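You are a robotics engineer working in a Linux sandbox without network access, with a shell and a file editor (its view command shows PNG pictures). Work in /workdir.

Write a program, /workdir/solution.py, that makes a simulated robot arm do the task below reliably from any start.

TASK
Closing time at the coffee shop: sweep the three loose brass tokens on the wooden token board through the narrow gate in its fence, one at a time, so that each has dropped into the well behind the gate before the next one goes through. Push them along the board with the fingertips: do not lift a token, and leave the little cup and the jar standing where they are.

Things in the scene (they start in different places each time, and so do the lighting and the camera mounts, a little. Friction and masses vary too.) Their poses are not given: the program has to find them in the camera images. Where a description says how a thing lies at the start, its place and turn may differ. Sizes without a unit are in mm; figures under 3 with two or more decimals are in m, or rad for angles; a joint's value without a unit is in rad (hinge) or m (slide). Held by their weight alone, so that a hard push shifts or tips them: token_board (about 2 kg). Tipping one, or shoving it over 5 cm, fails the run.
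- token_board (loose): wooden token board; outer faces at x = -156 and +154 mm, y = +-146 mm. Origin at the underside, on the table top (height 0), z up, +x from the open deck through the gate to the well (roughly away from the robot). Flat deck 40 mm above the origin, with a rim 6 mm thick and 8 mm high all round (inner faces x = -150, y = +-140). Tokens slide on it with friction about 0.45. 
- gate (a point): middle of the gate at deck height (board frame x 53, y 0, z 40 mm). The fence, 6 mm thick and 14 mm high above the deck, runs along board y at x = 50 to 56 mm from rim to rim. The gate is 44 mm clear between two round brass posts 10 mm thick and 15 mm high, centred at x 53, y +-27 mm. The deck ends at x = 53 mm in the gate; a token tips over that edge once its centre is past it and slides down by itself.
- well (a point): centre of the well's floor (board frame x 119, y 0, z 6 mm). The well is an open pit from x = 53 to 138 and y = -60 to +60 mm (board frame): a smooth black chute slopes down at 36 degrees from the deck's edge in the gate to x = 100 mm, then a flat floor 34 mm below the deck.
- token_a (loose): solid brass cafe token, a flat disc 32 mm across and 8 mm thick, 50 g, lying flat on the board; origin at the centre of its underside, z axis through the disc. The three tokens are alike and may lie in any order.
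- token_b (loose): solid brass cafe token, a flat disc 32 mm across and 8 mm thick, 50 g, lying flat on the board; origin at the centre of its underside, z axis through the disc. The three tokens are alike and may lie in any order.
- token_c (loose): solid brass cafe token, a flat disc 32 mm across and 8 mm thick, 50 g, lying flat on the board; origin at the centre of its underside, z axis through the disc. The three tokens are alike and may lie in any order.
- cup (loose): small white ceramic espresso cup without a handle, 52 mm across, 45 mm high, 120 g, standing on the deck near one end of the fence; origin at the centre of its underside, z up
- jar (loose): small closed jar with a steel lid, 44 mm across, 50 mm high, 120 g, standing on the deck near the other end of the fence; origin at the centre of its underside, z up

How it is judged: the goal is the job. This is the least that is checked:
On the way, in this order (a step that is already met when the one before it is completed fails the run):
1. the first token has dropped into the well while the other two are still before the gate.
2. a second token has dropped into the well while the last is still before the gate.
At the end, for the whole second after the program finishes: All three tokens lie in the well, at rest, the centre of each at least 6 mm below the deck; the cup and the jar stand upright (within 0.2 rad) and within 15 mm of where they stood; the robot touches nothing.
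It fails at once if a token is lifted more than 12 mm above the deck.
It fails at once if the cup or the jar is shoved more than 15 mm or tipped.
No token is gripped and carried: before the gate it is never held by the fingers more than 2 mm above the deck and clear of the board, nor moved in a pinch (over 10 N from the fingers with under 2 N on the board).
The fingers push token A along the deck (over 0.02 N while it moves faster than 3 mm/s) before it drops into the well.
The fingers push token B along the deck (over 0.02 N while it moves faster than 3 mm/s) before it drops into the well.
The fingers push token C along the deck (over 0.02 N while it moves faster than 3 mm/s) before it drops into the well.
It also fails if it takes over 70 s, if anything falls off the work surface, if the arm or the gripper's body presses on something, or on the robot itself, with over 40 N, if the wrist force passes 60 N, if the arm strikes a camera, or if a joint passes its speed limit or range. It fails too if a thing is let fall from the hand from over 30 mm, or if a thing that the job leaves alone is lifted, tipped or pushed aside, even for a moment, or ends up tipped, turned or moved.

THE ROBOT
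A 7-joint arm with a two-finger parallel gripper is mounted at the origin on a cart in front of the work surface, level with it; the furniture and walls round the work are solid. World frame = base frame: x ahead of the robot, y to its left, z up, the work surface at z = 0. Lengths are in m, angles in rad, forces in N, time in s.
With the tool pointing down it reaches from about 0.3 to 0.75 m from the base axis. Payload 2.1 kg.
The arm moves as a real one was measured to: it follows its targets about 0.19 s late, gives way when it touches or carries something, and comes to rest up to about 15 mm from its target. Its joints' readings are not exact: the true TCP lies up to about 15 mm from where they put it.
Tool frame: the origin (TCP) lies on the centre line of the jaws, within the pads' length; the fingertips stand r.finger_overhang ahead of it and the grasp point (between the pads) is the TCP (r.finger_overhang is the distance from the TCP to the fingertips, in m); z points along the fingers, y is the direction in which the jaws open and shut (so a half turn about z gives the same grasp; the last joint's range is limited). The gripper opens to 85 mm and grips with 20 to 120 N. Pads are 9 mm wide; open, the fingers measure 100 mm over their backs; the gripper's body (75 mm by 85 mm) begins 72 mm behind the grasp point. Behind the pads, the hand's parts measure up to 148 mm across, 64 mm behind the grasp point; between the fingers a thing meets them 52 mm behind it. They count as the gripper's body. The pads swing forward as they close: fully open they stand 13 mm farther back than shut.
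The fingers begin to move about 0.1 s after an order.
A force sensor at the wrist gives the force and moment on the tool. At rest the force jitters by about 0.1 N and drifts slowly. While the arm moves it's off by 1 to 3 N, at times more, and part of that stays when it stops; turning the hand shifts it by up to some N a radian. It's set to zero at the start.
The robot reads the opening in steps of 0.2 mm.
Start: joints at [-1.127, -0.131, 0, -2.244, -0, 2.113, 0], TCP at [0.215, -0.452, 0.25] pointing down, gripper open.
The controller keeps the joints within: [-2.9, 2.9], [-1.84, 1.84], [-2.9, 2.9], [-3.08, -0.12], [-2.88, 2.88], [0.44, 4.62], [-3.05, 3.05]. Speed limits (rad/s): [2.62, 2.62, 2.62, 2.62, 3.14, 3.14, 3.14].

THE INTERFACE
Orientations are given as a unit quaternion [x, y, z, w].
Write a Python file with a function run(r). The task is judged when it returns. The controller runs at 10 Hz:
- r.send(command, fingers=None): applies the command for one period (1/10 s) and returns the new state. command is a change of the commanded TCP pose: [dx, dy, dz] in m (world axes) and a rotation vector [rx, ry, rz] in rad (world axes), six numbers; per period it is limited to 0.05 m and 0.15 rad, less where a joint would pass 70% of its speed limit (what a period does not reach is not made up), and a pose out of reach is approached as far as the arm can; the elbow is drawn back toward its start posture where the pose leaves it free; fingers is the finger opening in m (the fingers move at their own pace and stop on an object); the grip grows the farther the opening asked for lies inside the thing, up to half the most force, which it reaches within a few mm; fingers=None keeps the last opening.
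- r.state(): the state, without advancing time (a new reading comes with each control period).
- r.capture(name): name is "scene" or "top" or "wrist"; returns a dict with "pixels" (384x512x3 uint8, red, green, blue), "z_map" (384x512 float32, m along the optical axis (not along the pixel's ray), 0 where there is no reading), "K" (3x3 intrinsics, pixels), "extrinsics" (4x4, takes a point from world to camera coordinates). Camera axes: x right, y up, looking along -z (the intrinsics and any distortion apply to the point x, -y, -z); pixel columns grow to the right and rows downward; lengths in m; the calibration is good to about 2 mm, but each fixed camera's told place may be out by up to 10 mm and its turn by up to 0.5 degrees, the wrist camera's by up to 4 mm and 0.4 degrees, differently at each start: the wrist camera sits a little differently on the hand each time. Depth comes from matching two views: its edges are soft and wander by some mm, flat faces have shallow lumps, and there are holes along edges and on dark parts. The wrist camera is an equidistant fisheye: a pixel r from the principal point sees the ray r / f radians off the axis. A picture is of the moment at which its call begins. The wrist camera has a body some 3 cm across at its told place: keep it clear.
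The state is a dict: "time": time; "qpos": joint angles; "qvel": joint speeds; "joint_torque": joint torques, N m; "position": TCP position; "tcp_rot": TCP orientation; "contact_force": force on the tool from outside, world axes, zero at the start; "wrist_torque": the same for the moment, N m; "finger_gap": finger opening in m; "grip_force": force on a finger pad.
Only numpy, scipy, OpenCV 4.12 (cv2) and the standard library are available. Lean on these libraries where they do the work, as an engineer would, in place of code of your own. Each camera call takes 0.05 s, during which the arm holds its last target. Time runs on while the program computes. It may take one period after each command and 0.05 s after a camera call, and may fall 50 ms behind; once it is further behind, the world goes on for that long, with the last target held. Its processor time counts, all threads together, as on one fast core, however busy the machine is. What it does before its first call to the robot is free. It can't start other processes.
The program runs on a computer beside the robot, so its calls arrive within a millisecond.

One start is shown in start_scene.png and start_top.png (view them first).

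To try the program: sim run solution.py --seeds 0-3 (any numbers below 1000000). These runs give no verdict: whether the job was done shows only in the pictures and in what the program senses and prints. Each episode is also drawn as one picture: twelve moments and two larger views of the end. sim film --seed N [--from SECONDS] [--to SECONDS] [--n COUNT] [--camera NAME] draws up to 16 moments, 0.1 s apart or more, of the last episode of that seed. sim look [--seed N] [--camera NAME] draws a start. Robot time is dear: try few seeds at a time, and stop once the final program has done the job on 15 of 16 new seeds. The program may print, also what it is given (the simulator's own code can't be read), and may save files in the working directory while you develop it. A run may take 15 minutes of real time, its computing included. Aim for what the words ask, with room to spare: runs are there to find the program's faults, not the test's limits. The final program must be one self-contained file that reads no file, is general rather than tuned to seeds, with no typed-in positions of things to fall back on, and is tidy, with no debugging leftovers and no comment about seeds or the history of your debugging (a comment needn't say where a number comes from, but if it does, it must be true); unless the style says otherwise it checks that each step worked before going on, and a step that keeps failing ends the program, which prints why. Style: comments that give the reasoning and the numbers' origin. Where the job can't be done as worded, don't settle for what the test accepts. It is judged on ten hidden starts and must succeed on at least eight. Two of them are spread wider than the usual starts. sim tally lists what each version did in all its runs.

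```bash
cd /workdir; ls -la; sim --help; nproc; python3 -c "import scipy,cv2,numpy;print(scipy.__version__,numpy.__version__)"
```

View /workdir/start_scene.png

View /workdir/start_top.png

```text
total 532
drwxr-xr-x  3 agent agent   4096 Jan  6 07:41 .
drwxr-xr-x 23 root  root    4096 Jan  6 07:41 ..
drwxr-xr-x  2 agent agent   4096 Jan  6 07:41 pics
-rw-r--r--  1 agent agent 276417 Jan  1  1970 start_scene.png
-rw-r--r--  1 agent agent 253430 Jan  1  1970 start_top.png
usage: sim [-h] {run,look,film,tally} ...

positional arguments:
  {run,look,film,tally}

options:
  -h, --help            show this help message and exit
4
1.16.1 2.3.5
```

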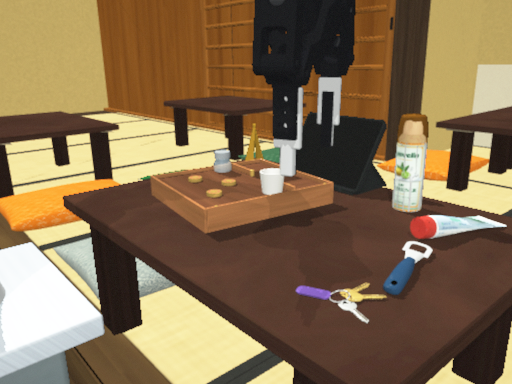

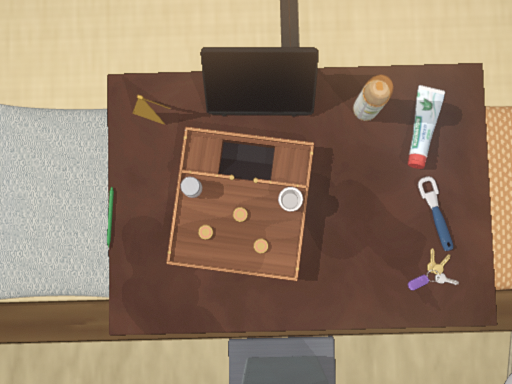

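```bash
cd /workdir; for c in run look film tally; do sim $c -h; done; sim look --seed 1 --camera wrist; sim look --seed 2;  ls pics
```

```text
usage: sim run [-h] [--seeds SEEDS] [--film] program

positional arguments:
  program

options:
  -h, --help     show this help message and exit
  --seeds SEEDS
  --film
usage: sim look [-h] [--seed SEED] [--camera CAMERA]

options:
  -h, --help       show this help message and exit
  --seed SEED
  --camera CAMERA
usage: sim film [-h] [--seed SEED] [--from START] [--to STOP] [--n N]
                [--camera CAMERA]

options:
  -h, --help       show this help message and exit
  --seed SEED
  --from START
  --to STOP
  --n N
  --camera CAMERA
usage: sim tally [-h] [program]

positional arguments:
  program

options:
  -h, --help  show this help message and exit
picture: /workdir/pics/look_1.png
picture: /workdir/pics/look_2.png
look_1.png
look_2.png
```

View /workdir/pics/look_1.png

View /workdir/pics/look_2.png

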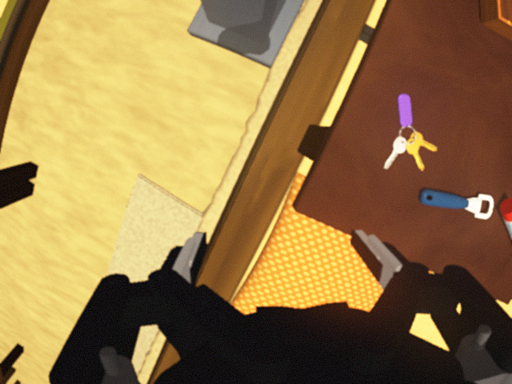

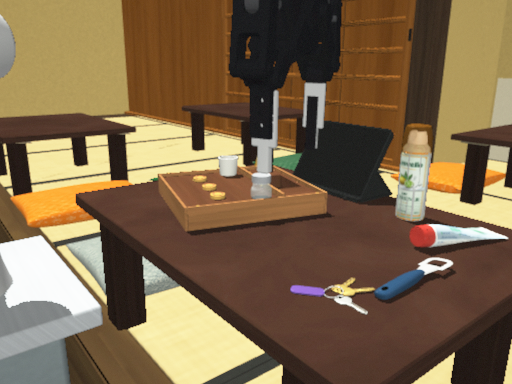

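```bash
cd /workdir; mkdir -p data; cat > grab.py <<'E'
import numpy as np, pickle, os, time
def run(r):
    d={n:r.capture(n) for n in ('top','scene','wrist')}
    d['state']=r.state()
    k=len([f for f in os.listdir('data') if f.startswith('s')])
    pickle.dump(d,open('data/s_%d_%d.pkl'%(k,int(d['top']['pixels'].sum())%1000),'wb'))
    print(k,r.finger_overhang,[a for a in dir(r) if a[0]!='_'])
    np.set_printoptions(precision=4,suppress=True)
    if k<2:
      print(d['state'])
      for n in ('top','scene','wrist'): print(n,d[n].keys(),d[n]['K'],np.linalg.inv(d[n]['extrinsics']))
E
time sim run grab.py --seeds 0-7; ls data pics
```

```text
seed 0: ran (1.45 s)
  peaks (forces smoothed over 0.04 s; joint_speed as a share of its limit): {'wrist_N': 0.05, 'joint_speed': 0.0}
  printed:
    1 0.019 ['IKError', 'capture', 'finger_overhang', 'send', 'state']
    {'time': 0.15, 'qpos': array([-1.127 , -0.1289, -0.    , -2.2442, -0.    ,  2.1123,  0.    ]), 'qvel': array([-0.001 , -0.0001, -0.    ,  0.0002,  0.0003, -0.0006,  0.0008]), 'joint_torque': array([ -0.0026, -26.8497,  -0.1125,  23.3482,   0.6861,   2.4578,
             0.0358]), 'position': array([ 0.2145, -0.4512,  0.249 ]), 'tcp_rot': array([ 0.8454, -0.5341, -0.0013, -0.0008]), 'contact_force': array([ 0.0011,  0.0872, -0.0627]), 'wrist_torque': array([-0.0011, -0.0117,  0.0039]), 'grip_force': 0.0, 'finger_gap': 0.085413}
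    top dict_keys(['pixels', 'z_map', 'K', 'extrinsics']) [[598.2297   0.     259.3537]
     [  0.     598.2297 203.2413]
     [  0.       0.       1.    ]] [[-0.0002  0.9976 -0.0691  0.4738]
     [-1.     -0.0001  0.0013  0.0583]
     [ 0.0012  0.0691  0.9976  1.3697]
     [ 0.      0.      0.      1.    ]]
    scene dict_keys(['pixels', 'z_map', 'K', 'extrinsics']) [[440.7723   0.     254.0787]
     [  0.     440.7723 189.0678]
     [  0.       0.       1.    ]] [[ 0.7866  0.1818 -0.5902 -0.0113]
     [-0.6166  0.1784 -0.7668 -0.6927]
     [-0.0341  0.967   0.2524  0.2957]
     [ 0.      0.      0.      1.    ]]
    wrist dict_keys(['pixels', 'z_map', 'K', 'extrinsics']) [[297.3186   0.     251.4742]
     [  0.     297.3186 187.0513]
     [  0.       0.       1.    ]] [[ 0.9034 -0.4161 -0.1036  0.1676]
     [ 0.4289  0.8769  0.2173 -0.3975]
     [ 0.0004 -0.2407  0.9706  0.4023]
     [ 0.      0.      0.      1.    ]]
seed 1: ran (1.45 s)
  peaks (forces smoothed over 0.04 s; joint_speed as a share of its limit): {'wrist_N': 0.05, 'joint_speed': 0.0}
  printed:
    0 0.019 ['IKError', 'capture', 'finger_overhang', 'send', 'state']
    {'time': 0.15, 'qpos': array([-1.127 , -0.1289, -0.    , -2.2442, -0.    ,  2.1123,  0.    ]), 'qvel': array([-0.0005,  0.0003,  0.0002,  0.0016, -0.0005,  0.0009,  0.0004]), 'joint_torque': array([  0.0023, -26.844 ,  -0.1135,  23.358 ,   0.6842,   2.4507,
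             0.0311]), 'position': array([ 0.2145, -0.4512,  0.249 ]), 'tcp_rot': array([ 0.8454, -0.5341, -0.0013, -0.0008]), 'contact_force': array([0.0782, 0.0083, 0.0045]), 'wrist_torque': array([-0.0019,  0.0015, -0.0046]), 'grip_force': 0.0, 'finger_gap': 0.085413}
    top dict_keys(['pixels', 'z_map', 'K', 'extrinsics']) [[598.2297   0.     259.3537]
     [  0.     598.2297 203.2413]
     [  0.       0.       1.    ]] [[-0.0192  0.9988 -0.0449  0.4686]
     [-0.9998 -0.019   0.0039  0.0491]
     [ 0.003   0.045   0.999   1.3621]
     [ 0.      0.      0.      1.    ]]
    scene dict_keys(['pixels', 'z_map', 'K', 'extrinsics']) [[440.7723   0.     254.0787]
     [  0.     440.7723 189.0678]
     [  0.       0.       1.    ]] [[ 0.786   0.1616 -0.5967  0.0066]
     [-0.6182  0.1997 -0.7602 -0.6732]
     [-0.0036  0.9664  0.2569  0.2945]
     [ 0.      0.      0.      1.    ]]
    wrist dict_keys(['pixels', 'z_map', 'K', 'extrinsics']) [[297.3186   0.     251.4742]
     [  0.     297.3186 187.0513]
     [  0.       0.       1.    ]] [[ 0.9034 -0.4161 -0.1036  0.1676]
     [ 0.4289  0.8769  0.2173 -0.3975]
     [ 0.0004 -0.2407  0.9706  0.4023]
     [ 0.      0.      0.      1.    ]]
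seed 2: ran (1.45 s)
  peaks (forces smoothed over 0.04 s; joint_speed as a share of its limit): {'wrist_N': 0.05, 'joint_speed': 0.0}
  printed:
    3 0.019 ['IKError', 'capture', 'finger_overhang', 'send', 'state']
seed 3: ran (1.45 s)
  peaks (forces smoothed over 0.04 s; joint_speed as a share of its limit): {'wrist_N': 0.05, 'joint_speed': 0.0}
  printed:
    2 0.019 ['IKError', 'capture', 'finger_overhang', 'send', 'state']
seed 4: ran (1.45 s)
  peaks (forces smoothed over 0.04 s; joint_speed as a share of its limit): {'wrist_N': 0.05, 'joint_speed': 0.0}
  printed:
    4 0.019 ['IKError', 'capture', 'finger_overhang', 'send', 'state']
seed 5: ran (1.45 s)
  peaks (forces smoothed over 0.04 s; joint_speed as a share of its limit): {'wrist_N': 0.05, 'joint_speed': 0.0}
  printed:
    5 0.019 ['IKError', 'capture', 'finger_overhang', 'send', 'state']
seed 6: ran (1.45 s)
  peaks (forces smoothed over 0.04 s; joint_speed as a share of its limit): {'wrist_N': 0.05, 'joint_speed': 0.0}
  printed:
    6 0.019 ['IKError', 'capture', 'finger_overhang', 'send', 'state']
seed 7: ran (1.45 s)
  peaks (forces smoothed over 0.04 s; joint_speed as a share of its limit): {'wrist_N': 0.05, 'joint_speed': 0.0}
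  printed:
    7 0.019 ['IKError', 'capture', 'finger_overhang', 'send', 'state']
8 run
data:
s_0_317.pkl
s_1_539.pkl
s_2_908.pkl
s_3_431.pkl
s_4_136.pkl
s_5_687.pkl
s_6_79.pkl
s_7_99.pkl

pics:
look_1.png
look_2.png

real	0m10.980s
user	0m0.029s
sys	0m0.004s
```

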